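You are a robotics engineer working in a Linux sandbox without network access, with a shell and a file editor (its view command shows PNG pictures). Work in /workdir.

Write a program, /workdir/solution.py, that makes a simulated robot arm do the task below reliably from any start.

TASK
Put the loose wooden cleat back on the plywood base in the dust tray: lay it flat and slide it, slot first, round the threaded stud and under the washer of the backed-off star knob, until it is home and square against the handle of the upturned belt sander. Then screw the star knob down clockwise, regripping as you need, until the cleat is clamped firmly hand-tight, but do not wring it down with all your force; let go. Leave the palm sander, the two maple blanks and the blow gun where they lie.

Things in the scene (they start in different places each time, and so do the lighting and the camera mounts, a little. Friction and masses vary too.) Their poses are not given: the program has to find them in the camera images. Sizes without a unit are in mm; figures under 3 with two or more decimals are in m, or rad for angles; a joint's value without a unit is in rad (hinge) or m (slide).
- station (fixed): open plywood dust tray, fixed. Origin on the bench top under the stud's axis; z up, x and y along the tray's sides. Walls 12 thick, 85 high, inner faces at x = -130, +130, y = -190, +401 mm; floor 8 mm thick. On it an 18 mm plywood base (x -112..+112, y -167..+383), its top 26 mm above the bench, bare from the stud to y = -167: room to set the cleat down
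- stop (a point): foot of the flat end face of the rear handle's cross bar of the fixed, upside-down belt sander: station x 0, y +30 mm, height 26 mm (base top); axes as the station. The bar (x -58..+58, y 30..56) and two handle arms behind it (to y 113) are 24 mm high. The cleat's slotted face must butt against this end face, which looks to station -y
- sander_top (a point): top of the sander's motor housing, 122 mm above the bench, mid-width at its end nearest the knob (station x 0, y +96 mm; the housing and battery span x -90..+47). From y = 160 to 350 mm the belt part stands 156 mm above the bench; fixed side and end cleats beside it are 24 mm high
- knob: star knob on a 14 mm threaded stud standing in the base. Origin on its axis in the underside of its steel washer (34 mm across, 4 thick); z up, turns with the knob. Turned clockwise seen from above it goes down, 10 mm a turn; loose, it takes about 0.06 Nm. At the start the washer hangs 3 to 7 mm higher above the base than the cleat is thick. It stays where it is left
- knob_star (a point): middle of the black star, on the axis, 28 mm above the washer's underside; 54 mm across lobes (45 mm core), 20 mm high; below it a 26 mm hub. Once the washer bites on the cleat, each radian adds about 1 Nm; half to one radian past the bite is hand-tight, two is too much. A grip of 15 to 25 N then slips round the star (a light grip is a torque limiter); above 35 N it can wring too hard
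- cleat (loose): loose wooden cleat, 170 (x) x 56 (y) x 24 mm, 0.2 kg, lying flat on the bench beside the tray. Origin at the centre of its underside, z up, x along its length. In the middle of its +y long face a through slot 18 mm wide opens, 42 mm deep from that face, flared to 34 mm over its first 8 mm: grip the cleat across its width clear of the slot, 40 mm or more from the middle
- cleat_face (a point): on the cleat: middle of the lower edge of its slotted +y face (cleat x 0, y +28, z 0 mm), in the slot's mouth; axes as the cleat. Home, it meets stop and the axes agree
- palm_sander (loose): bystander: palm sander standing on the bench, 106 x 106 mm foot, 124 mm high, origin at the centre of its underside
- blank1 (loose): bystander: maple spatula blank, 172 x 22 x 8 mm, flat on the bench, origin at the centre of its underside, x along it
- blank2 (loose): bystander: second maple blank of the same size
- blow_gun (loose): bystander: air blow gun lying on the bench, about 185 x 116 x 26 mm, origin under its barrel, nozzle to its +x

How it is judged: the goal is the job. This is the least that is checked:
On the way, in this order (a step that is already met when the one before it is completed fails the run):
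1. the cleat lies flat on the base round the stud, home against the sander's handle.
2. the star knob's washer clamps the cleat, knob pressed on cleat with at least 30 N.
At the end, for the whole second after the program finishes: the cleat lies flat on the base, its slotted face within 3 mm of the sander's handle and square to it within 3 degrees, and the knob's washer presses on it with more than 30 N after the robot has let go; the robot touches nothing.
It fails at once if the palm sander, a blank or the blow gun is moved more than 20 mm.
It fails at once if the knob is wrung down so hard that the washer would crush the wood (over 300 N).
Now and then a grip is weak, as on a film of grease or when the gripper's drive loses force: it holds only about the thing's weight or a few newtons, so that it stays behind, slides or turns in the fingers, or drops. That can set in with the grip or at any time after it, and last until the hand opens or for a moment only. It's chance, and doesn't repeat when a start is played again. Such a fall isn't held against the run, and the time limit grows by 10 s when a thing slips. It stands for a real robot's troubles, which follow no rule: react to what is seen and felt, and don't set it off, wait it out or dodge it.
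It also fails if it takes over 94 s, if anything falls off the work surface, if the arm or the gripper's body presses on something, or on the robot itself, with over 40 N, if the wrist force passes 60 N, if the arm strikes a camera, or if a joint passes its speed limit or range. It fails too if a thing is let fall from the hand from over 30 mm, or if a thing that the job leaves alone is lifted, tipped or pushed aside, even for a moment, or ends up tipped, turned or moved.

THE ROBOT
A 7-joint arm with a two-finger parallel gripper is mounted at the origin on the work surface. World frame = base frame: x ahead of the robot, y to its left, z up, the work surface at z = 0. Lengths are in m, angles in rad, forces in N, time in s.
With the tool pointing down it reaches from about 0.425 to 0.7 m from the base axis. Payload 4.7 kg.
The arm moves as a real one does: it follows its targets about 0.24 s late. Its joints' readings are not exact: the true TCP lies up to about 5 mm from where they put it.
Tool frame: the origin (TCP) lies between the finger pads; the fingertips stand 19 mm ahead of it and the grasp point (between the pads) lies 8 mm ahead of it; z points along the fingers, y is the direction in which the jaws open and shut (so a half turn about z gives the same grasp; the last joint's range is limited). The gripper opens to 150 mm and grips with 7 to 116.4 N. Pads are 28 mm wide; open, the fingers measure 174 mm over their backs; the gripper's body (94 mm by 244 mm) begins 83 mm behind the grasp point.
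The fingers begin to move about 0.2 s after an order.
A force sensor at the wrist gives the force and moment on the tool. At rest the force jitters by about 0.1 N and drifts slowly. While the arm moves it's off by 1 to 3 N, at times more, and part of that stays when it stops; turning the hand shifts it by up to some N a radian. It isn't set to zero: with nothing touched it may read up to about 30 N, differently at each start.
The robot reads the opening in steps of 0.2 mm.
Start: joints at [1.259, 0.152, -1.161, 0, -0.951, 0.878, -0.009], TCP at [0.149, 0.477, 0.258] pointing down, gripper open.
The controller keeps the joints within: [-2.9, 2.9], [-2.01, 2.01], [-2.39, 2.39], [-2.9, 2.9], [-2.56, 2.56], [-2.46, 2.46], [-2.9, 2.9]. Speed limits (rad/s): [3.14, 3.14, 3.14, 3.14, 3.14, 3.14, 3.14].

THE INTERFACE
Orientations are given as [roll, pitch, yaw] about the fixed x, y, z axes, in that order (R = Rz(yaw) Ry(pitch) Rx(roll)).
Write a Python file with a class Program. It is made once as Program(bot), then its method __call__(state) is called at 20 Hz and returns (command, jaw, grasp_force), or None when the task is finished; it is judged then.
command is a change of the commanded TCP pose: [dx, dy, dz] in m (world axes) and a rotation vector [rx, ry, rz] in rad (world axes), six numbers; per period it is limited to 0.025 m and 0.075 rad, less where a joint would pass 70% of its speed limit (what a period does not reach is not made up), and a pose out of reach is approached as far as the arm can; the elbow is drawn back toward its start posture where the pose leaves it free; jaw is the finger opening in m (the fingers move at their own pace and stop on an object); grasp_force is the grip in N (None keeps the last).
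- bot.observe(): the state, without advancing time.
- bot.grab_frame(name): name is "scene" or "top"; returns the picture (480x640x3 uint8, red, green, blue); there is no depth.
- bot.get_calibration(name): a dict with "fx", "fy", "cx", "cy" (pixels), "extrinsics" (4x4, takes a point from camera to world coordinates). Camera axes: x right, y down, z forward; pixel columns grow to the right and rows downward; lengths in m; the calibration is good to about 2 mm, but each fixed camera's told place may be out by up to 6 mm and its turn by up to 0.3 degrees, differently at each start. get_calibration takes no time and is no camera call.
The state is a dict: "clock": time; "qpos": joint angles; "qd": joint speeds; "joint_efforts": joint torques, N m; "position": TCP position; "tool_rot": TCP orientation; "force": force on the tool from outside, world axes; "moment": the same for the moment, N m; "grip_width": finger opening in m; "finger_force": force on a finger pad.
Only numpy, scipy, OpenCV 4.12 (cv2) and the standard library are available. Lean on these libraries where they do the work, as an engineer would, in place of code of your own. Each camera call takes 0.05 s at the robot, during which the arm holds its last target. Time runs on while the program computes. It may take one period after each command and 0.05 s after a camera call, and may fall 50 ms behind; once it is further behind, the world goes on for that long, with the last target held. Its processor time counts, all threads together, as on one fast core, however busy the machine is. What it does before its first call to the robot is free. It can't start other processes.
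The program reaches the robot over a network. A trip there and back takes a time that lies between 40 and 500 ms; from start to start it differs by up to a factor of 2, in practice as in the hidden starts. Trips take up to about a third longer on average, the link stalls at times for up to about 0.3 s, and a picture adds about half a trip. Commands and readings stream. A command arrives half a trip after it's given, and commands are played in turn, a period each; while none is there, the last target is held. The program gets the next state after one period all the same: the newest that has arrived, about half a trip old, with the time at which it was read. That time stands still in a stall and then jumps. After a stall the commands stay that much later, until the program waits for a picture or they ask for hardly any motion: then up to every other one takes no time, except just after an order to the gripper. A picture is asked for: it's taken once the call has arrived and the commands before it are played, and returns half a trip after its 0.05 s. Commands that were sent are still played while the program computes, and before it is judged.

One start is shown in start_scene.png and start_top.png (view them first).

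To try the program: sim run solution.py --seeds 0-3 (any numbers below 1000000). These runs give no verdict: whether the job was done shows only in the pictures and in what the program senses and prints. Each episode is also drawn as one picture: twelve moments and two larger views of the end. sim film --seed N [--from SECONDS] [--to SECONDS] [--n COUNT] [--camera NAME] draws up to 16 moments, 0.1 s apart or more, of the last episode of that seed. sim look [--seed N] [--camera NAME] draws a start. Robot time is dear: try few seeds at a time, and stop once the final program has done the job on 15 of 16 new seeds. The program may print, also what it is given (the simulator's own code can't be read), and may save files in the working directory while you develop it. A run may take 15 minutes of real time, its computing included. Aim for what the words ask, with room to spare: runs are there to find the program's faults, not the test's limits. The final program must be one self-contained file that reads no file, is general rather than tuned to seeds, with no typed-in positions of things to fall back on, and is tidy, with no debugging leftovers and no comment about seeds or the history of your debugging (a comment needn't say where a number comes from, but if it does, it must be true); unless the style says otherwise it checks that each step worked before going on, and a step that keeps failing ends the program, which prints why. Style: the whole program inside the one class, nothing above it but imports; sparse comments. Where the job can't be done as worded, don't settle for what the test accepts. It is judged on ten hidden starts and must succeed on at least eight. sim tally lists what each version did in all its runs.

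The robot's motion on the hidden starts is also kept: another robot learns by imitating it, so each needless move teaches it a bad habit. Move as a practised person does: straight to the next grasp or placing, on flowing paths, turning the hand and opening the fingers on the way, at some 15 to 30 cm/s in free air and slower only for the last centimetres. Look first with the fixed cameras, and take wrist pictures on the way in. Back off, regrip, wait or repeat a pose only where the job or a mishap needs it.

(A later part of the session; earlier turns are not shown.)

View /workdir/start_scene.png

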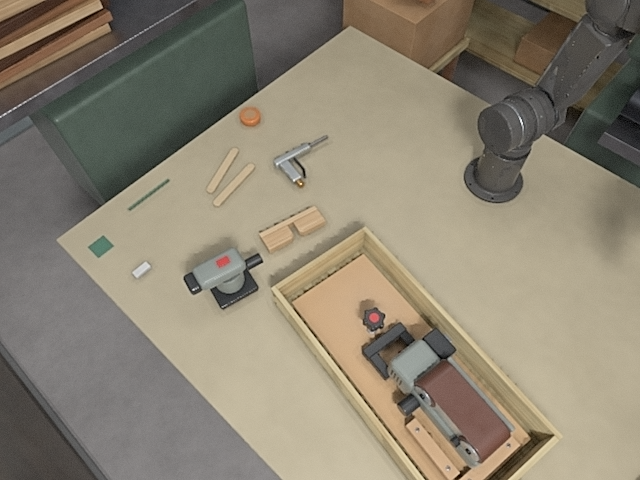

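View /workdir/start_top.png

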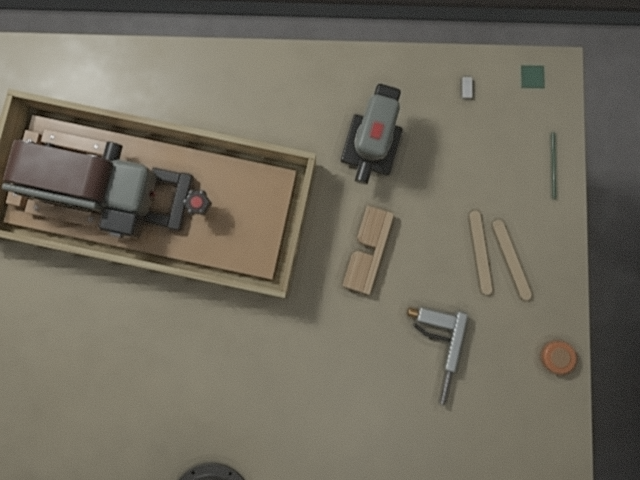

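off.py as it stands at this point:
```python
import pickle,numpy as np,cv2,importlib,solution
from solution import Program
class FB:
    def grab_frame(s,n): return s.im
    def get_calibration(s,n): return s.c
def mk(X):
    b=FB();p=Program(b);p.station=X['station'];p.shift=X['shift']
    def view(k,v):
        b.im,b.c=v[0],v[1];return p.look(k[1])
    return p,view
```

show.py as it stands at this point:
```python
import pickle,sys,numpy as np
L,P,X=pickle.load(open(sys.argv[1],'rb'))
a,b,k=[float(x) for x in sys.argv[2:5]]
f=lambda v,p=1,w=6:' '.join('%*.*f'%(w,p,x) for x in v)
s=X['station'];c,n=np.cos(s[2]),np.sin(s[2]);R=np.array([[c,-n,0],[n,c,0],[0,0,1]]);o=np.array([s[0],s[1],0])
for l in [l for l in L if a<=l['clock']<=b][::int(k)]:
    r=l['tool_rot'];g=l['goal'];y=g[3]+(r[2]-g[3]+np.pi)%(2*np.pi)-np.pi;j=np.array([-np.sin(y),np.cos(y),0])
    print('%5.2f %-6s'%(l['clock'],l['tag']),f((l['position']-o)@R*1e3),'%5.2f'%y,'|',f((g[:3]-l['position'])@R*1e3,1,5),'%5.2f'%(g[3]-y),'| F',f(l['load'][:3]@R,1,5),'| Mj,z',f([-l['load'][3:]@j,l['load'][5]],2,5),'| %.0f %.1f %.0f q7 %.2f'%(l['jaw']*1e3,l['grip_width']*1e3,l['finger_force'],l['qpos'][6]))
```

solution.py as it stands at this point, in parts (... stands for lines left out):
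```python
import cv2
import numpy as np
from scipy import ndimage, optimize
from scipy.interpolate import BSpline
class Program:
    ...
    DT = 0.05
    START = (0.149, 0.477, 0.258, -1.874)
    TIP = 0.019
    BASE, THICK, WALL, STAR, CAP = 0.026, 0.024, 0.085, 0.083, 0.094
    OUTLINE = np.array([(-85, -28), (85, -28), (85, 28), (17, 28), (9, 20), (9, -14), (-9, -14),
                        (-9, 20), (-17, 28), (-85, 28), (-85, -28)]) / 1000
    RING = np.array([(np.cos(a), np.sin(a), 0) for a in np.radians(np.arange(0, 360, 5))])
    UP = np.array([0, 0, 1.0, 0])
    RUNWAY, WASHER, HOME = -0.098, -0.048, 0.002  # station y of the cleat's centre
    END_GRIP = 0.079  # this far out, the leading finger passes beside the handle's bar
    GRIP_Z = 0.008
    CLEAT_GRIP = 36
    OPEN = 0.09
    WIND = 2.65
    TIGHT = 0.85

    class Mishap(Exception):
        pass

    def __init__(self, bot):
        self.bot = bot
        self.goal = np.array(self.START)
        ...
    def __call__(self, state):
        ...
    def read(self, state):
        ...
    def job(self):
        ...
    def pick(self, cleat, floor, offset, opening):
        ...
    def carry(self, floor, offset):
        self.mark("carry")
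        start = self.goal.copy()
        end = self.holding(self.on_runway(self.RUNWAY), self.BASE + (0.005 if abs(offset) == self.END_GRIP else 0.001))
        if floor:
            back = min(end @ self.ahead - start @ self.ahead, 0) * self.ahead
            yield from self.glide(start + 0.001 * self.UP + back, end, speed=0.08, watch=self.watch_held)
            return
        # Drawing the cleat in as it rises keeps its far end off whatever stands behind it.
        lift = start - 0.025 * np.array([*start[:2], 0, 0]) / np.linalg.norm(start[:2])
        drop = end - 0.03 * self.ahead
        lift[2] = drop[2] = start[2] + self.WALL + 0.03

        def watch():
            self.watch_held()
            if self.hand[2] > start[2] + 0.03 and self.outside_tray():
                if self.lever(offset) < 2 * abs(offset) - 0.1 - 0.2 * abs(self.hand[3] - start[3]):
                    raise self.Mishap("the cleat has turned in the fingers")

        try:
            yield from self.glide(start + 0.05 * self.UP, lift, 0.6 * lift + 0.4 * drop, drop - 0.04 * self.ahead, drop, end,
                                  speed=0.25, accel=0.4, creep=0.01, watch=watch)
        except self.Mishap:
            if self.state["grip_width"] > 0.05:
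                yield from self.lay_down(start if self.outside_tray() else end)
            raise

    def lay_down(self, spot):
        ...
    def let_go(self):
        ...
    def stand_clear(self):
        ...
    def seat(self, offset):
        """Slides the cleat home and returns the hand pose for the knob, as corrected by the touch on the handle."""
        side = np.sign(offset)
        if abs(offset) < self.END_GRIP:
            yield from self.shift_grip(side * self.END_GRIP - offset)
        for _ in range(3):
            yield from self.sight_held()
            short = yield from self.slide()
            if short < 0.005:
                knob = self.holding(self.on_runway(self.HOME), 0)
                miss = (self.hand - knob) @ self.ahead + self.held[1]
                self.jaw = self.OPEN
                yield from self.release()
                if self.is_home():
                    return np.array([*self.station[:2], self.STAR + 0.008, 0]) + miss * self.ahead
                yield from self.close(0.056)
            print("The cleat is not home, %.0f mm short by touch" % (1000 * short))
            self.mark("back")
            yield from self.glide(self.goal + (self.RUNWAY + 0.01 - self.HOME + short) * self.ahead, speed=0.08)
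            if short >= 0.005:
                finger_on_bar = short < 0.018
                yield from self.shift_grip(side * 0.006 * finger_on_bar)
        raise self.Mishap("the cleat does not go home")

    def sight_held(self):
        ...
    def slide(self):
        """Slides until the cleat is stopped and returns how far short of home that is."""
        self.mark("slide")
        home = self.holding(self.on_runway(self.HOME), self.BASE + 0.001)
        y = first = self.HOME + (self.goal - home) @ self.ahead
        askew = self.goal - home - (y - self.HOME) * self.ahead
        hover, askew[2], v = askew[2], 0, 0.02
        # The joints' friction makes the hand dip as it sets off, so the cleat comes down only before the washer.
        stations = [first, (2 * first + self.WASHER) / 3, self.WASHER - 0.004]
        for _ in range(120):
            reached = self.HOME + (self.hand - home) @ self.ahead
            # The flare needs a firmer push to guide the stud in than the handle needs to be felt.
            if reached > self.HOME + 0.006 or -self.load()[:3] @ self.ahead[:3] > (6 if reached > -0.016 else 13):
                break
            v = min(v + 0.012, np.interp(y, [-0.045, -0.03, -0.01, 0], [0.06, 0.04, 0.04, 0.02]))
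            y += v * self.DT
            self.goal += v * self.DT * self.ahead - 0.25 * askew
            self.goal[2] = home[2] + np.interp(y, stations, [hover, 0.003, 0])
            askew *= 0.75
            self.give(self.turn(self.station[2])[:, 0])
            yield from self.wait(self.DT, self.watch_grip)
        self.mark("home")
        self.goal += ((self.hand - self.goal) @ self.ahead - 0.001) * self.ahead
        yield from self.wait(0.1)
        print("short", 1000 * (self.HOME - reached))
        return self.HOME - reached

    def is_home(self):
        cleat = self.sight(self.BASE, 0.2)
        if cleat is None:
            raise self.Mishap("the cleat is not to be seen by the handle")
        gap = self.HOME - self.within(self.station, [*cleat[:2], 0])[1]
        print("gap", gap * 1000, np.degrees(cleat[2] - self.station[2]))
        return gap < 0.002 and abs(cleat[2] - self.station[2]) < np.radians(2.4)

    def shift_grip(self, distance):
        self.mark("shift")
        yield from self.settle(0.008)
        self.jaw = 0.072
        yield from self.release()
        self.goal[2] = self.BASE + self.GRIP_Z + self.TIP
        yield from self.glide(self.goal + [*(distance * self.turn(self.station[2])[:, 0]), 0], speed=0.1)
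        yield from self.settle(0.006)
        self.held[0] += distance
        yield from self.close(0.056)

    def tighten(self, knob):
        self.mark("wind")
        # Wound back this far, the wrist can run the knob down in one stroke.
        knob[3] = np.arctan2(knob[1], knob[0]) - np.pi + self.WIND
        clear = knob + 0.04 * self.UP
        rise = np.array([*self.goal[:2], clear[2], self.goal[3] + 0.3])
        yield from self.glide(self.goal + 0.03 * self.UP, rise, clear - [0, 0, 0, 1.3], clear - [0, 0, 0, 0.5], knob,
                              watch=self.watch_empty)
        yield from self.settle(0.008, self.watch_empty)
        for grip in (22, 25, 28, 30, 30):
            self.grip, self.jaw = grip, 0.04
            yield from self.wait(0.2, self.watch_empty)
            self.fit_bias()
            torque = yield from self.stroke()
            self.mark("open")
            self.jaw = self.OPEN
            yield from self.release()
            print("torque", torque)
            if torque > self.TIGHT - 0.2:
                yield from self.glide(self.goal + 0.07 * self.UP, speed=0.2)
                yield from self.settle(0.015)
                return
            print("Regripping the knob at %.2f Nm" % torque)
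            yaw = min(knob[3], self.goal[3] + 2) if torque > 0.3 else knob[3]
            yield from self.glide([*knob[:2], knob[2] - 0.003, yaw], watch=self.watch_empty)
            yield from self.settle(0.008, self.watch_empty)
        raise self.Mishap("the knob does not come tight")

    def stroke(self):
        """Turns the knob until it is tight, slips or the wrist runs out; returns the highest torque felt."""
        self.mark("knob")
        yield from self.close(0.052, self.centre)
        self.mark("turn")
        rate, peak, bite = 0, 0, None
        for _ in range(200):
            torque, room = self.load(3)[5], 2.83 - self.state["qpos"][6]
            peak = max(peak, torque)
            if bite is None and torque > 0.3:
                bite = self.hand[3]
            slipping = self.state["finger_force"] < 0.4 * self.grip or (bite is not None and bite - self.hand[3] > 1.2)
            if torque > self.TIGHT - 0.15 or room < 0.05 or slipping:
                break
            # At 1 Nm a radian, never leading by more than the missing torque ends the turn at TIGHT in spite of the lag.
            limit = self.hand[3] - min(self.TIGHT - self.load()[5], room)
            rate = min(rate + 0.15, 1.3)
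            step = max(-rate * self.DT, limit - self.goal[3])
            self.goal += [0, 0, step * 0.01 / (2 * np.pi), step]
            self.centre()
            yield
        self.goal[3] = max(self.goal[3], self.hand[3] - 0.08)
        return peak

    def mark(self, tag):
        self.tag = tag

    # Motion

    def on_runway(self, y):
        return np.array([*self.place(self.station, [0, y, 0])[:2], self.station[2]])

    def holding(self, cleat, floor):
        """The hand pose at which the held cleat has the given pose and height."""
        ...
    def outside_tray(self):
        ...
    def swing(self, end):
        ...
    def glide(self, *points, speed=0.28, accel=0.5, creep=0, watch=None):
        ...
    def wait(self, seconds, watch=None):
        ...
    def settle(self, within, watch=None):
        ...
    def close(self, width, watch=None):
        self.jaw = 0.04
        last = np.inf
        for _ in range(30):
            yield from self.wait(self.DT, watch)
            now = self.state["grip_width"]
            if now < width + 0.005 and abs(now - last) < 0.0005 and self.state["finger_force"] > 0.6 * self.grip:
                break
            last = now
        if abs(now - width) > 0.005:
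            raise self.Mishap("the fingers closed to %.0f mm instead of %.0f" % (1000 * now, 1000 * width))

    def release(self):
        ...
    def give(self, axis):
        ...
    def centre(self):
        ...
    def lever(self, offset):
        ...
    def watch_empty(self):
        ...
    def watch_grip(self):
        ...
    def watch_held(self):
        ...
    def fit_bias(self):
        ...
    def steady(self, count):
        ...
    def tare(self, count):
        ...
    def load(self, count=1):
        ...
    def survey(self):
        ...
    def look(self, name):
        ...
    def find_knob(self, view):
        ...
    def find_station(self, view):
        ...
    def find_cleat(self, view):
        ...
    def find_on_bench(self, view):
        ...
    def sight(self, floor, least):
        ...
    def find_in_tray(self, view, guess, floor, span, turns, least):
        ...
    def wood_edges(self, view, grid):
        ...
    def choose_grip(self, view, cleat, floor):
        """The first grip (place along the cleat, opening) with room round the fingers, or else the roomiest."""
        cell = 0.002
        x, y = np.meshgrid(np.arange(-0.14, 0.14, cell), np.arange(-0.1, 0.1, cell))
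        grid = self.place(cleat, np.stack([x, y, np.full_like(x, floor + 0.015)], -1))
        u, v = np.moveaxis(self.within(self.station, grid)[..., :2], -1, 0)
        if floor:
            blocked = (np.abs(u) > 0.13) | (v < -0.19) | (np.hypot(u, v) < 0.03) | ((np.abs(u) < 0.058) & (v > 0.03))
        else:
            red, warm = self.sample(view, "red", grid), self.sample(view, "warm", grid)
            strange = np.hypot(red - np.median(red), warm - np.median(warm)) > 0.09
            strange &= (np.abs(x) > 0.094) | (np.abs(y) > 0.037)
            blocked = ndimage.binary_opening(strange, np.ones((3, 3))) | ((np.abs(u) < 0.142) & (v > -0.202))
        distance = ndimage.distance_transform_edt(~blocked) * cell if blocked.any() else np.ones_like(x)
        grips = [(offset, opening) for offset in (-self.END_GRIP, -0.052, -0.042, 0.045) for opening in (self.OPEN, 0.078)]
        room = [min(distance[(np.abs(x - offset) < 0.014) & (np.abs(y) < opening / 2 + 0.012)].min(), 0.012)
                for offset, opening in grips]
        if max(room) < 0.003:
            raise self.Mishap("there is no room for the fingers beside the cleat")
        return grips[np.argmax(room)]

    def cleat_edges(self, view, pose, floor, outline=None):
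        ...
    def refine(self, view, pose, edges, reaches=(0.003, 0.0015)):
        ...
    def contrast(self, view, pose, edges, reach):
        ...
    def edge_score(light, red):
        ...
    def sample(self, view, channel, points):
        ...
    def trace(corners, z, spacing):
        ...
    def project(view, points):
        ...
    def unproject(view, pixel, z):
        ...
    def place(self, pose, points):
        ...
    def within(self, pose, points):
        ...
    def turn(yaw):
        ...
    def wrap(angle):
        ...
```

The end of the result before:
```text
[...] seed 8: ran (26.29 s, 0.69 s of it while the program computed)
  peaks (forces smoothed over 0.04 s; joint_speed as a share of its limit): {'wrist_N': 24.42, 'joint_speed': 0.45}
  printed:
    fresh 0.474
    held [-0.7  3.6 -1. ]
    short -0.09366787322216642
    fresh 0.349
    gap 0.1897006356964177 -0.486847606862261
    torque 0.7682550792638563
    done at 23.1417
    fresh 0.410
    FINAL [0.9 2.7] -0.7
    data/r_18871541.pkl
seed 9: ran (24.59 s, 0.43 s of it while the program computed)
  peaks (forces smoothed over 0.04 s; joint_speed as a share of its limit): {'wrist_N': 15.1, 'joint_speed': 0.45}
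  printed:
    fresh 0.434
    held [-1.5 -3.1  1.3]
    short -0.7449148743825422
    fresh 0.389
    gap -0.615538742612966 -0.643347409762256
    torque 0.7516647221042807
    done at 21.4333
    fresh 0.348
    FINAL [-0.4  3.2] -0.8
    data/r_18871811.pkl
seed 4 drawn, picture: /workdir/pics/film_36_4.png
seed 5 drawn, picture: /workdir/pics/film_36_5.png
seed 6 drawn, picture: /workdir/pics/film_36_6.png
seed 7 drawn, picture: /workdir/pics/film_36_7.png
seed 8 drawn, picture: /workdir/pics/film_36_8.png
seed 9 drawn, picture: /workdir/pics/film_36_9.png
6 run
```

```bash
cd /workdir; cat > t12.py <<'E'
from off import *
import sys,glob,io,contextlib
np.set_printoptions(precision=1,suppress=True,linewidth=200)
T=[]
for f in sorted(glob.glob('data/r_18[6-9]*.pkl')+glob.glob('data/r_19*.pkl')):
    L,P,X=pickle.load(open(f,'rb'));p,view=mk(X);s=p.station
    p.first={n:view(('start',n),P[('start',n)]) for n in('top','scene')};o=f[7:15]
    for k,val in P.items():
        if k[0][:3] in('hom','end'):
            v=view(k,val)
            with contextlib.redirect_stdout(io.StringIO()): r=p.find_in_tray(v,p.on_runway(.002),.026,.014,np.arange(-6,7,2),.2)
            if r is None: continue
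            o+=' | %s %.1f %.1f'%(k[0][0]+k[1][0],p.within(s,[*r[:2],0])[1]*1e3,np.degrees(r[2]-s[2]))
            if k[0][0]=='h':
                x,y=np.meshgrid(np.arange(-.1,.11,.00045),np.arange(.05,-.05,-.00045))
                uv=p.project(v,p.place(r,np.stack([x,y,x*0+.05],-1))).astype(np.float32)
                t=cv2.remap(val[0][:,:,::-1],uv[...,0],uv[...,1],cv2.INTER_CUBIC)
                pts=p.cleat_edges(v,r,.026)[0];e=p.within(r,v['eye']);q=e+(pts-e)*(.05-e[2])/(pts[:,2:]-e[2])
                for a in q: cv2.circle(t,(int((a[0]+.1)/.00045),int((.05-a[1])/.00045)),1,(255,0,0),-1)
                T.append(t)
    print(o)
while len(T)%4:T.append(T[0]*0)
cv2.imwrite('pics/z.png',np.vstack([np.hstack(T[i:i+4]) for i in range(0,len(T),4)]))
E
python3 t12.py
```

View /workdir/pics/z.png

```text
18620114 | hs 1.7 -0.9 | es 1.3 -0.4 | et 3.4 -0.5
18620239 | hs 3.2 -1.5 | es 2.5 -1.0 | et 2.8 -0.5
18621002 | hs 2.8 -0.3 | es 2.9 -0.3 | et 3.0 -0.6
18659333 | hs 0.1 -1.2 | hs 0.1 -1.3 | hs 0.3 -0.7 | hs 0.4 -0.8 | es 0.2 -0.8 | et 1.2 -0.5
18835812 | hs 1.4 -0.5 | es 1.2 -0.4 | et 2.8 -0.6
18839617 | hs 1.1 0.5 | es 1.7 -0.1 | et 3.5 -0.6
18840159 | hs 2.6 -0.3 | es 2.4 0.2 | et 3.4 -0.5
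18846703 | hs 3.5 -2.3 | hs 3.0 -1.5 | es 1.9 -0.3 | et 3.6 0.1
18871541 | hs 1.8 -0.5 | es 1.9 -0.5 | et 2.8 -0.7
18871811 | hs 2.4 -0.4 | es 2.8 -0.5 | et 3.2 -0.8
```

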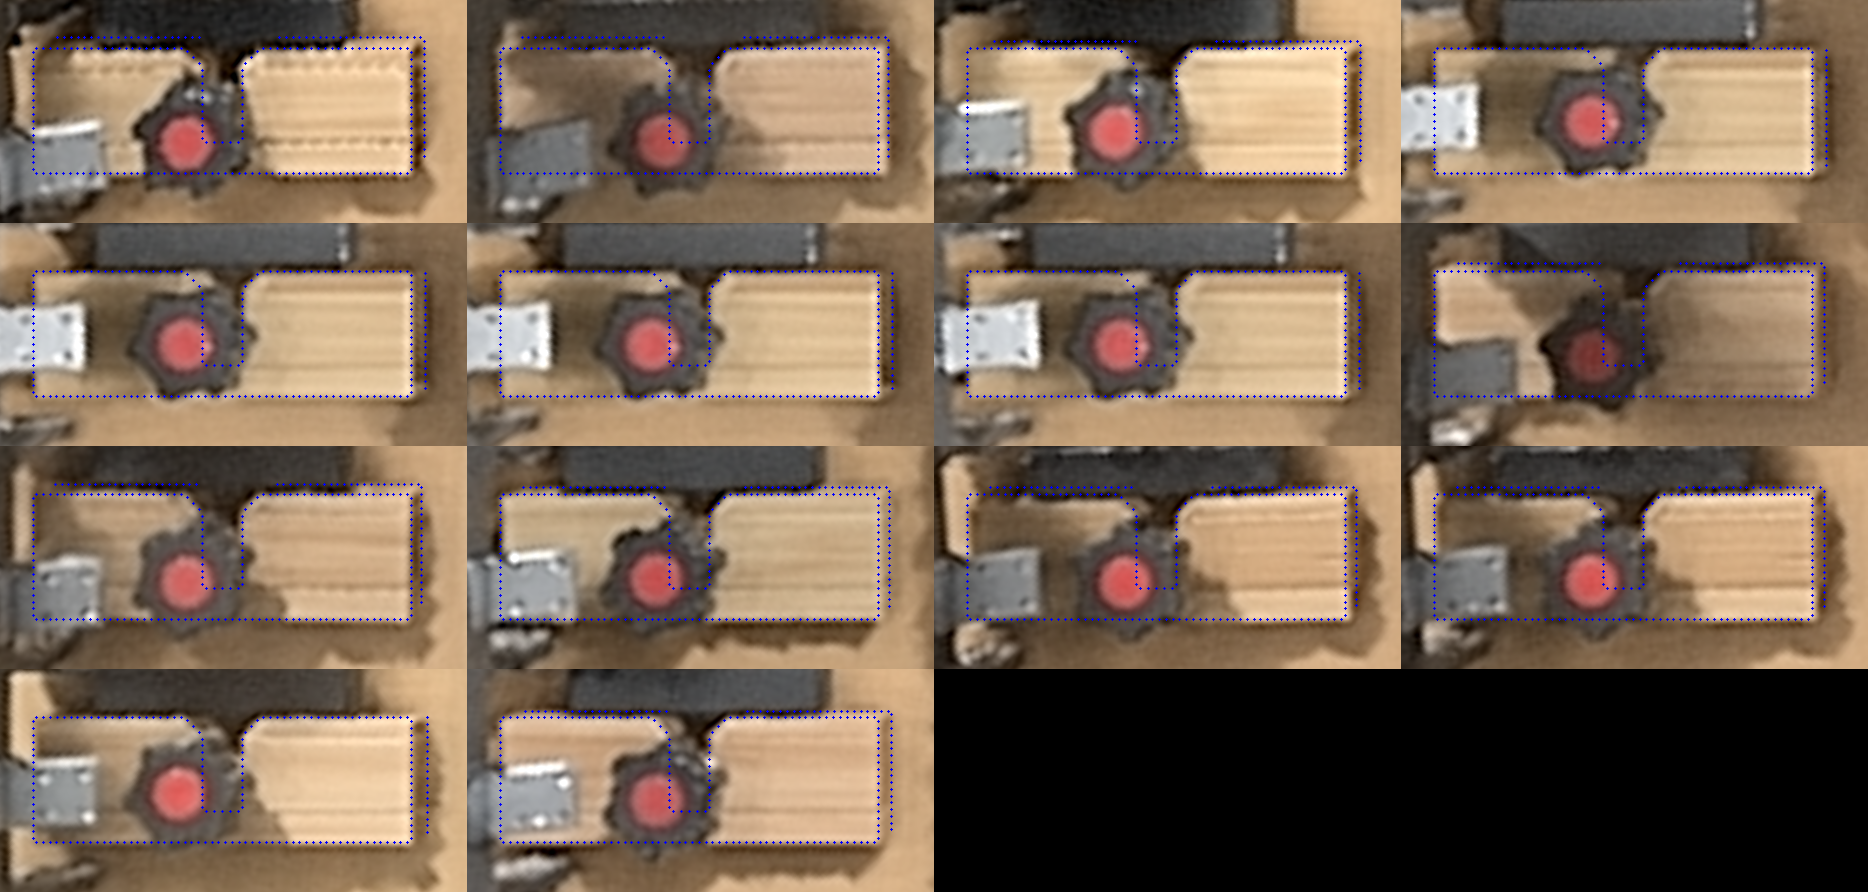

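```bash
cd /workdir; python3 - <<'E'
s=open('solution.py').read()
def rep(a,b):
    global s
    assert a in s,a
    s=s.replace(a,b)
rep('''        gap = self.HOME - self.within(self.station, [*cleat[:2], 0])[1]
        print("gap", gap * 1000, np.degrees(cleat[2] - self.station[2]))
        return gap < 0.002 and abs(cleat[2] - self.station[2]) < np.radians(2.4)
''','''        gaps = self.HOME - self.within(self.station, self.place(cleat, [[0, 0, 0], [0.058, 0, 0]]))[:, 1]
        print("gap", gaps * 1000)
        return gaps.max() < 0.0025
''')
rep('''        side = np.sign(offset)
        if abs(offset) < self.END_GRIP:
            yield from self.shift_grip(side * self.END_GRIP - offset)''','''        if offset != self.END_GRIP:
            yield from self.shift_grip(self.END_GRIP - offset)''')
rep("side * 0.006 * finger_on_bar","-0.006 * finger_on_bar")
rep("END_GRIP = 0.079","END_GRIP = -0.079")
rep("(-self.END_GRIP,","(self.END_GRIP,")
rep("abs(offset) == self.END_GRIP","offset == self.END_GRIP")
rep("self.jaw = 0.072","self.jaw = 0.076")
open('solution.py','w').write(s)
E
cat > stat.py <<'E'
import pickle,glob,sys,numpy as np
np.set_printoptions(precision=2,suppress=True,linewidth=200)
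for f in sys.argv[1:]:
    L,P,X=pickle.load(open(f,'rb'));s=X['station'];c,n=np.cos(s[2]),np.sin(s[2]);R=np.array([[c,-n,0],[n,c,0],[0,0,1]]);o=np.array([s[0],s[1],0])
    C=[l for l in L if l['tag']=='carry'];y0=C[0]['goal'][3];z0=C[0]['goal'][2]
    yaw=np.array([l['goal'][3]+(l['tool_rot'][2]-l['goal'][3]+np.pi)%(2*np.pi)-np.pi for l in C])
    mj=np.array([-l['load'][3:]@[-np.sin(y),np.cos(y),0] for l,y in zip(C,yaw)]);m=np.convolve(mj,np.ones(6)/6)[:len(mj)]
    p=np.array([(l['position']-o)@R for l in C]);ok=(p[:,2]>z0+.03)&(p[:,1]<-.19)
    rel=yaw+np.pi-s[2];cl=[]
    for q,r in zip(p,rel):
        ys=q[1]+np.array([-.01,.165])[:,None]*np.sin(r)+np.array([-.028,.028])*np.cos(r)
        if ys.max()>-.207 and ys.min()<-.185: cl.append(q[2]-.027-.085)
    K=[l for l in L if l['tag'] in('turn','knob')]
    T=[l for l in L if l['tag']=='turn']
    print(f[7:15],'lever first %.2f min %.2f max %.2f'%(m[ok][0],m[ok].min(),m[ok].max()),'dyaw %.2f'%(yaw[-1]-y0),'maxF %.1f'%max(np.linalg.norm(l['load'][:3]) for l in C),'wall clear %.0f'%(1e3*min(cl or [1])),
      'knob F',np.abs([l['load'][:3] for l in K]).max(0) if K else 0,'w',np.array([min(l['grip_width'] for l in T),max(l['grip_width'] for l in T)])*1e3 if T else 0,'q7end %.2f'%K[-1]['qpos'][6] if K else 0)
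E
mv stat.py stats_.py; python3 stats_.py data/r_18[6-9]*.pkl; python3 show.py data/r_18871541.pkl 13 24 3
```

```text
18620114 lever first 0.18 min 0.15 max 0.25 dyaw 0.29 maxF 4.6 wall clear 23 knob F [3.07 3.11 4.47] w [48.2  48.83] q7end 1.49
18620239 lever first 0.14 min 0.12 max 0.26 dyaw -0.39 maxF 3.1 wall clear 26 knob F [ 4.12  3.56 12.61] w [52.7 52.7] q7end 0.78
18621002 lever first 0.09 min 0.04 max 0.14 dyaw 0.37 maxF 3.7 wall clear 27 knob F [2.4  2.86 5.24] w [49.45 49.45] q7end 0.36
18659333 lever first 0.18 min 0.15 max 0.27 dyaw 0.26 maxF 14.6 wall clear 23 knob F [3.15 1.9  3.52] w [53.32 53.48] q7end 0.78
18835812 lever first 0.16 min 0.11 max 0.22 dyaw 0.14 maxF 4.5 wall clear 33 knob F [ 4.79  6.47 16.  ] w [50.06 50.22] q7end 0.48
18839617 lever first 0.12 min 0.06 max 0.17 dyaw 0.17 maxF 4.1 wall clear 33 knob F [ 5.42  7.18 13.04] w [53.48 53.48] q7end 0.03
18840159 lever first 0.09 min 0.05 max 0.17 dyaw 0.37 maxF 6.5 wall clear 32 knob F [4.37 3.14 9.35] w [53.48 53.48] q7end 2.08
18846703 lever first 0.18 min 0.15 max 0.28 dyaw -0.42 maxF 4.1 wall clear 32 knob F [ 6.11 13.32 13.09] w [52.39 52.39] q7end 0.19
18871541 lever first 0.11 min 0.07 max 0.17 dyaw 0.26 maxF 5.1 wall clear 33 knob F [ 6.49  4.49 19.01] w [53.48 53.48] q7end 1.92
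18871811 lever first 0.20 min 0.18 max 0.32 dyaw -0.29 maxF 5.3 wall clear 30 knob F [3.03 3.82 3.68] w [51.15 51.31] q7end 2.09
13.00 home    -80.1    5.9   53.2 -3.06 |   0.5  -1.3   0.8  0.01 | F  -0.2 -18.0   2.3 | Mj,z -0.22 -0.32 | 90 55.8 36 q7 0.11
13.15 home    -80.2    6.2   53.3 -3.06 |   0.5  -1.5   0.7  0.01 | F  -0.3 -23.9   3.5 | Mj,z -0.28 -0.45 | 90 55.8 36 q7 0.12
13.31 home    -80.0    5.7   53.2 -3.05 |   0.3  -1.1   0.8  0.01 | F  -0.4  -8.0   2.2 | Mj,z -0.10 -0.20 | 90 55.8 36 q7 0.11
13.45 home    -79.3    5.8   53.3 -3.05 |  -0.3  -1.1   0.7  0.00 | F   0.1  -1.9   2.0 | Mj,z -0.15  0.02 | 90 58.3 0 q7 0.10
13.94 wind    -78.4    7.5   54.1 -3.04 |  -1.2  -2.8   7.4 -0.00 | F   0.5   0.2   1.8 | Mj,z -0.15  0.00 | 90 90.1 0 q7 0.09
14.09 wind    -78.0    6.0   55.2 -3.04 |  -1.7  -1.4  24.2  0.03 | F  -0.1   0.6   1.2 | Mj,z -0.12 -0.00 | 90 90.1 0 q7 0.09
14.24 wind    -78.2    5.4   58.7 -3.04 |  -1.5  -0.7  44.1  0.12 | F   1.3   0.0   0.2 | Mj,z -0.15  0.00 | 90 90.1 0 q7 0.08
14.40 wind    -81.5    5.1   75.6 -3.01 |   6.3  -0.4  45.1  0.26 | F   0.3   0.8   1.7 | Mj,z -0.09 -0.01 | 90 90.1 0 q7 0.05
14.55 wind    -79.8    5.1   96.5 -2.92 |  15.5  -0.6  31.1  0.37 | F  -0.6   1.5   2.7 | Mj,z -0.10 -0.01 | 90 90.1 0 q7 -0.04
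14.69 wind    -75.4    5.1  113.0 -2.78 |  23.9  -0.7  17.4  0.43 | F  -0.3  -0.6   1.1 | Mj,z -0.09 -0.00 | 90 90.1 0 q7 -0.18
14.83 wind    -66.7    5.1  125.3 -2.61 |  28.9  -0.8   5.7  0.46 | F   0.4   0.7   1.0 | Mj,z -0.14 -0.00 | 90 90.1 0 q7 -0.35
14.99 wind    -58.7    4.8  130.1 -2.43 |  33.7  -0.7   0.9  0.47 | F  -0.5   0.5   3.2 | Mj,z -0.08 -0.00 | 90 90.1 0 q7 -0.54
15.14 wind    -48.6    4.7  132.0 -2.26 |  34.5  -0.6  -1.0  0.51 | F   0.9   0.4   0.4 | Mj,z -0.09  0.00 | 90 90.1 0 q7 -0.71
15.30 wind    -35.8    4.5  132.7 -2.06 |  30.0  -0.6  -1.7  0.52 | F   0.8   0.9   0.5 | Mj,z -0.08  0.00 | 90 90.1 0 q7 -0.90
15.44 wind    -24.9    4.4  132.9 -1.88 |  24.0  -0.5  -1.9  0.54 | F  -0.3   0.1   2.5 | Mj,z -0.03  0.00 | 90 90.1 0 q7 -1.09
15.60 wind    -14.6    4.3  132.9 -1.66 |  14.6  -0.4  -2.4  0.54 | F   0.8   0.0   1.8 | Mj,z -0.01  0.01 | 90 90.1 0 q7 -1.31
15.75 wind     -6.9    4.3  132.8 -1.45 |   6.9  -0.4  -6.9  0.54 | F   1.8  -1.7   0.8 | Mj,z  0.03  0.00 | 90 90.1 0 q7 -1.52
15.90 wind     -1.6    4.3  132.5 -1.24 |   1.6  -0.4 -15.3  0.53 | F   1.9  -1.5   2.3 | Mj,z  0.09  0.01 | 90 90.1 0 q7 -1.73
16.04 wind     -0.9    4.3  130.5 -1.04 |   0.9  -0.4 -24.2  0.52 | F  -0.0  -1.3   1.8 | Mj,z  0.09  0.01 | 90 90.1 0 q7 -1.93
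16.19 wind      2.1    4.5  128.3 -0.84 |  -2.1  -0.6 -31.2  0.44 | F   2.4   0.1   1.9 | Mj,z  0.15  0.01 | 90 90.1 0 q7 -2.13
16.35 wind      3.4    4.5  119.5 -0.63 |  -3.4  -0.6 -27.9  0.31 | F   1.6  -0.2   2.0 | Mj,z  0.14  0.02 | 90 90.1 0 q7 -2.34
16.49 wind      3.5    4.6  110.6 -0.48 |  -3.5  -0.7 -19.6  0.17 | F   0.6   1.0   1.1 | Mj,z  0.17  0.03 | 90 90.1 0 q7 -2.49
16.64 wind      3.5    4.5  103.3 -0.38 |  -3.5  -0.7 -12.3  0.06 | F   0.6  -0.3   1.0 | Mj,z  0.18  0.04 | 90 90.1 0 q7 -2.59
16.79 wind      3.6    4.6   99.6 -0.33 |  -3.6  -0.7  -8.6  0.02 | F   1.0   0.2   2.8 | Mj,z  0.19  0.03 | 90 90.1 0 q7 -2.64
16.94 wind      1.8    4.5   94.9 -0.32 |  -1.8  -0.6  -3.9  0.00 | F   1.0   0.3   1.7 | Mj,z  0.17  0.03 | 40 90.1 0 q7 -2.66
17.09 knob      0.9    4.4   92.3 -0.31 |  -0.9  -0.5  -1.3 -0.00 | F  -0.3   0.2   0.5 | Mj,z  0.00 -0.01 | 40 90.1 0 q7 -2.66
17.24 knob      0.4    4.4   91.2 -0.31 |  -0.4  -0.5  -0.2 -0.00 | F  -0.3  -0.2   0.3 | Mj,z  0.02 -0.02 | 40 69.6 0 q7 -2.66
17.40 turn     -0.6    2.4   90.9 -0.32 |   0.6   1.5   0.1 -0.00 | F  -0.0   4.5   0.0 | Mj,z -0.57  0.03 | 40 53.5 22 q7 -2.66
17.54 turn     -0.6    2.6   90.9 -0.32 |   0.6   1.3  -0.0 -0.07 | F  -0.3  -1.3   0.6 | Mj,z  0.11  0.01 | 40 53.5 22 q7 -2.66
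17.60 turn     -0.6    2.5   90.9 -0.32 |   0.6   1.4  -0.2 -0.21 | F  -0.5   0.5   0.5 | Mj,z -0.07  0.06 | 40 53.5 22 q7 -2.66
17.85 turn     -0.6    2.5   90.8 -0.37 |   0.6   1.4  -0.4 -0.35 | F  -0.8  -0.6   2.7 | Mj,z -0.04  0.06 | 40 53.5 22 q7 -2.61
17.99 turn     -0.7    2.4   90.7 -0.42 |   0.7   1.5   0.0 -0.48 | F  -1.3  -0.8   5.0 | Mj,z -0.14  0.07 | 40 53.5 22 q7 -2.55
18.13 turn     -0.8    2.2   90.5 -0.54 |   0.8   1.6   0.1 -0.56 | F  -2.0  -0.4   4.4 | Mj,z -0.17  0.07 | 40 53.5 22 q7 -2.43
18.29 turn     -1.0    2.1   90.2 -0.72 |   1.0   1.8   0.1 -0.58 | F  -1.3  -1.1   3.6 | Mj,z -0.11  0.06 | 40 53.5 22 q7 -2.26
18.44 turn     -1.2    1.9   90.0 -0.90 |   1.2   2.0   0.0 -0.59 | F  -2.0  -1.8   1.5 | Mj,z -0.07  0.07 | 40 53.5 22 q7 -2.07
18.60 turn     -1.4    1.7   89.6 -1.11 |   1.4   2.2   0.0 -0.58 | F  -2.5  -0.4   2.4 | Mj,z -0.12  0.07 | 40 53.5 22 q7 -1.87
18.74 turn     -1.7    1.6   89.3 -1.29 |   0.2   1.7   0.0 -0.59 | F  -4.2  -1.9   1.6 | Mj,z -0.00  0.07 | 40 53.5 22 q7 -1.69
18.89 turn     -2.0    1.6   89.0 -1.49 |  -0.1   1.6   0.0 -0.59 | F  -4.1  -0.9   2.9 | Mj,z  0.18  0.08 | 40 53.5 22 q7 -1.49
19.04 turn     -2.3    1.6   88.7 -1.68 |  -0.3   1.5   0.3 -0.59 | F  -5.5  -0.8   6.4 | Mj,z  0.29  0.08 | 40 53.5 22 q7 -1.30
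19.20 turn     -2.7    1.7   88.3 -1.89 |  -0.4   1.4   1.3 -0.58 | F  -6.5  -0.0  12.7 | Mj,z  0.44  0.08 | 40 53.5 22 q7 -1.09
19.34 turn     -2.9    1.9   87.9 -2.07 |  -0.3   1.2   2.4 -0.59 | F  -4.7  -0.9  17.8 | Mj,z  0.72  0.07 | 40 53.5 22 q7 -0.91
19.50 turn     -3.3    2.1   87.6 -2.27 |  -0.2   1.0   2.7 -0.58 | F  -4.7   0.1  15.0 | Mj,z  0.77  0.06 | 40 53.5 22 q7 -0.70
19.64 turn     -3.5    2.4   87.4 -2.46 |  -0.0   0.7   2.7 -0.60 | F  -4.6   0.8  13.1 | Mj,z  0.72  0.08 | 40 53.5 22 q7 -0.52
19.80 turn     -3.7    2.7   87.1 -2.66 |   0.1   0.4   2.7 -0.58 | F  -3.5   0.3   9.9 | Mj,z  0.66  0.06 | 40 53.5 22 q7 -0.31
19.94 turn     -3.8    3.0   86.8 -2.85 |   0.0   0.1   2.6 -0.60 | F  -3.2   0.6   8.6 | Mj,z  0.62  0.06 | 40 53.5 22 q7 -0.13
20.10 turn     -3.8    3.4   86.5 -3.05 |   0.1  -0.3   2.6 -0.59 | F  -2.4   0.3   9.1 | Mj,z  0.57  0.07 | 40 53.5 22 q7 0.08
20.24 turn     -3.8    3.8   86.2 -3.24 |   0.0  -0.6   2.6 -0.60 | F  -2.1  -0.1   7.3 | Mj,z  0.52  0.06 | 40 53.5 22 q7 0.26
20.39 turn     -3.6    4.1   85.9 -3.43 |  -0.1  -1.0   2.6 -0.60 | F  -3.0  -1.0   7.6 | Mj,z  0.46  0.06 | 40 53.5 22 q7 0.46
20.52 turn     -3.5    4.4   85.6 -3.60 |  -0.5  -1.2   2.6 -0.62 | F  -3.0   0.6   5.5 | Mj,z  0.37  0.06 | 40 53.5 22 q7 0.63
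20.52 turn     -3.5    4.4   85.6 -3.60 |  -0.5  -1.2   2.3 -0.79 | F  -3.0   0.6   5.5 | Mj,z  0.37  0.06 | 40 53.5 22 q7 0.63
20.84 turn     -3.0    4.9   85.0 -4.00 |  -1.0  -1.6   2.6 -0.58 | F  -1.0   0.2   5.0 | Mj,z  0.22  0.06 | 40 53.5 22 q7 1.03
20.99 turn     -2.7    5.0   84.7 -4.17 |  -1.3  -1.8   2.5 -0.62 | F  -2.3  -0.7   5.6 | Mj,z  0.20  0.04 | 40 53.5 22 q7 1.20
21.15 turn     -2.4    5.0   84.4 -4.34 |  -1.5  -1.8   2.5 -0.63 | F  -1.8  -0.4   4.9 | Mj,z  0.14  0.06 | 40 53.5 22 q7 1.37
21.28 turn     -2.2    5.1   84.3 -4.50 |  -1.8  -1.9   2.3 -0.67 | F  -1.9  -0.8   6.0 | Mj,z  0.05  0.17 | 40 53.5 22 q7 1.53
21.44 turn     -1.8    5.1   84.3 -4.70 |  -2.1  -1.9   2.5 -0.38 | F  -2.2  -0.4   5.9 | Mj,z -0.17  0.47 | 40 53.5 22 q7 1.73
21.59 turn     -1.5    5.0   84.2 -4.89 |  -2.4  -1.8   2.8 -0.07 | F  -3.0  -0.8   5.7 | Mj,z -0.45  0.78 | 40 53.5 22 q7 1.92
21.75 open     -1.4    4.8   84.1 -5.05 |  -2.6  -1.6   2.9  0.09 | F  -1.4  -1.8   6.2 | Mj,z -0.38  1.01 | 90 53.3 22 q7 2.08
21.90 open     -1.4    4.8   84.1 -5.06 |  -2.6  -1.6   2.9  0.10 | F  -1.5  -0.8   6.6 | Mj,z -0.28  0.11 | 90 53.3 22 q7 2.09
22.04 open     -1.4    4.8   84.1 -5.03 |  -2.5  -1.6   2.9  0.07 | F  -1.3  -0.3   6.4 | Mj,z -0.16 -0.46 | 90 53.5 22 q7 2.05
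22.19 open     -2.2    4.7   82.9 -4.98 |  -1.7  -1.5   7.9  0.02 | F  -0.9  -1.0   0.1 | Mj,z -0.05  0.00 | 90 72.1 0 q7 2.01
22.35 open     -1.9    4.8   83.8 -4.96 |  -2.1  -1.6  21.9  0.00 | F  -0.2  -0.3  -0.0 | Mj,z -0.00 -0.00 | 90 89.3 0 q7 1.99
22.50 open     -3.0    4.5   85.1 -4.96 |  -0.9  -1.3  46.2 -0.00 | F   0.2   0.3  -0.5 | Mj,z  0.02 -0.00 | 90 89.9 0 q7 1.99
22.64 open     -6.3    4.1   87.0 -4.96 |   2.3  -0.9  64.3 -0.00 | F   0.8  -0.3  -1.0 | Mj,z  0.04 -0.00 | 90 90.1 0 q7 1.99
22.79 open     -8.0    4.0   99.0 -4.96 |   4.0  -0.8  58.0 -0.00 | F   0.2  -1.3  -1.3 | Mj,z -0.01 -0.01 | 90 90.1 0 q7 1.99
22.94 open     -3.8    4.1  121.9 -4.96 |  -0.1  -0.9  35.1 -0.00 | F   0.6   0.3  -0.0 | Mj,z  0.04 -0.02 | 90 90.1 0 q7 1.99
23.09 open     -2.9    3.7  142.0 -4.96 |  -1.0  -0.5  15.0 -0.00 | F  -0.7  -0.3   0.9 | Mj,z  0.01 -0.01 | 90 90.1 0 q7 1.99
23.24 away     -3.4    3.4  151.8 -4.96 |  -3.4  -7.5  17.4 -0.00 | F  -0.4   0.0   0.7 | Mj,z  0.00  0.00 | 90 90.1 0 q7 1.99
23.39 away     -4.4    3.1  155.6 -4.96 | -14.9 -39.1  28.1 -0.00 | F   0.1  -0.1  -0.7 | Mj,z  0.04 -0.01 | 90 90.1 0 q7 1.99
23.54 away     -7.1   -3.8  165.2 -4.96 | -31.3 -80.9  29.8 -0.00 | F   0.2   0.1  -0.4 | Mj,z  0.15  0.00 | 90 90.1 0 q7 1.97
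23.70 away    -14.1  -31.4  182.3 -4.96 | -43.8 -103.1  20.3 -0.00 | F  -0.4   2.1   1.1 | Mj,z  0.13 -0.01 | 90 90.1 0 q7 1.92
23.84 away    -26.5  -70.8  195.8 -4.96 | -50.9 -113.6  12.5 -0.00 | F   1.3  -1.5  -2.0 | Mj,z  0.04  0.00 | 90 90.1 0 q7 1.85
24.00 away    -45.6 -121.2  205.3 -4.96 | -51.5 -113.4   7.7 -0.00 | F  -1.9  -1.0   0.7 | Mj,z  0.01 -0.01 | 90 90.1 0 q7 1.75
```

```bash
cd /workdir; python3 - <<'E'
s=open('solution.py').read()
def rep(a,b):
    global s
    assert a in s,a
    s=s.replace(a,b)
a=s.index('    def stroke(');b=s.index('    def mark(')
s=s[:a]+'''    def stroke(self):
        """Turns the knob until it is tight, slips or the wrist runs out; returns the torque that it took."""
        self.mark("knob")
        yield from self.close(0.051, self.centre)
        self.mark("turn")
        rate, peak, bite = 0, 0, -np.inf
        width, rattle = self.state["grip_width"], 0
        for _ in range(200):
            torque = self.load(2)[5]
            peak = max(peak, torque)
            if torque > 0.2:
                bite = max(bite, self.hand[3] + (torque - 0.06) / 1.5)
            elif peak < 0.35:
                bite = -np.inf
            end = max(bite - self.PAST_BITE, self.hand[3] - (2.83 - self.state["qpos"][6]))
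            # Lobes that run past the pads work the fingers in and out.
            if abs(self.state["grip_width"] - width) > 0.001:
                rattle, width = rattle + abs(self.state["grip_width"] - width), self.state["grip_width"]
            if self.hand[3] < end + 0.04 or rattle > 0.008 or self.state["finger_force"] < 0.4 * self.grip:
                break
            rate = min(rate + 0.15, 1.2)
            step = np.clip(max(end, self.hand[3] - 0.65) - self.goal[3], -rate * self.DT, 0)
            self.goal += [0, 0, step * 0.01 / (2 * np.pi), step]
            self.centre()
            yield
        print("past bite %.2f peak %.2f rattle %.1f" % (bite - self.goal[3], peak, rattle * 1e3))
        return peak

'''+s[b:]
rep("    TIGHT = 0.85\n","    PAST_BITE = 0.72\n")
rep("torque > self.TIGHT - 0.2","torque > 0.6")
rep("            print(\"torque\", torque)\n","")
rep('''        yield from self.wait(0.1)
        print("short"''','''        yield
        print("short"''')
rep("if abs(now - width) > 0.005:","if abs(now - width) > 0.007:")
rep("if now < width + 0.005 and","if now < width + 0.007 and")
open('solution.py','w').write(s)
E
cat > inject.py <<'E'

Dev = Program
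class Program(Dev):
    def __init__(s, bot):
        Dev.__init__(s, bot); s.t0 = None; s.over_ = False
    def __call__(s, st):
        r = Dev.__call__(s, st)
        if r is None: return r
        c, jaw, grip = r
        if s.t0 is None and hasattr(s, 'station'):
            p = s.within(s.station, s.hand[:3])
            if eval(WHEN): s.t0 = st['clock']; print('INJECT', s.t0, p * 1e3)
        if s.t0 is not None and not s.over_:
            if jaw > 0.06 or st['clock'] > s.t0 + DUR: s.over_ = True
            elif JAW: jaw, grip = JAW, 7
            else: grip = 7
        return c, jaw, grip
E
mk(){ (cat solution.py devtail.py; echo "WHEN='''$2'''; DUR=$3; JAW=$4"; cat inject.py) > inj_$1.py; }
mk a "s.tag=='carry' and p[2]>0.12" 99 0
mk b "s.tag=='carry' and p[2]>0.06" 99 0.058
mk c "s.tag=='carry' and p[1]>-0.2" 99 0.058
mk d "s.tag=='turn'" 99 0
sim run inj_a.py --seeds 10; sim run inj_b.py --seeds 11; sim run inj_c.py --seeds 12;  sim run inj_d.py --seeds 13
```

```text
seed 10: ran (43.8 s, 3.48 s of it while the program computed)
  peaks (forces smoothed over 0.04 s; joint_speed as a share of its limit): {'wrist_N': 8.28, 'joint_speed': 0.61}
  printed:
    INJECT 8.0333 [-100.6 -438.1  127.8]
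    Mishap: the cleat has left the fingers
    fresh 0.171
    Mishap: the fingers closed to 40 mm instead of 56
    fresh 0.174
    Mishap: the fingers closed to 40 mm instead of 56
    fresh 0.168
    Mishap: the fingers closed to 40 mm instead of 56
    MISHAP the cleat could not be seated
    fresh 0.047
    FINAL none
    data/r_19045237.pkl
seed 10 drawn, picture: /workdir/pics/film_37_10.png
1 run
seed 11: stopped at 9.67 s: the force at the wrist passed 60 N (9.67 s, 0.34 s of it while the program computed)
  peaks (forces smoothed over 0.04 s; joint_speed as a share of its limit): {'wrist_N': 61.21, 'joint_speed': 0.18}
  printed:
    INJECT 6.9083 [ -78.5 -342.    65.7]
seed 11 drawn, picture: /workdir/pics/film_38_11.png
1 run
seed 12: stopped at 8.91 s: the force at the wrist passed 60 N (8.91 s, 0.31 s of it while the program computed)
  peaks (forces smoothed over 0.04 s; joint_speed as a share of its limit): {'wrist_N': 60.12, 'joint_speed': 0.17}
  printed:
    INJECT 7.875 [-120.1 -197.7  144.9]
    Mishap: the cleat has run into something
seed 12 drawn, picture: /workdir/pics/film_39_12.png
1 run
seed 13: stopped at 0.00 s: the program stopped with an error, or used up its computing time (0.0 s)
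  peaks (forces smoothed over 0.04 s; joint_speed as a share of its limit): {'wrist_N': 0.0, 'joint_speed': 0.0}
  printed:
    Traceback (most recent call last):
      File "/workdir/inj_d.py", line 676
        WHEN='''s.tag=='turn''''; DUR=99; JAW=0
                               ^
    SyntaxError: unterminated string literal (detected at line 676)
1 run
```

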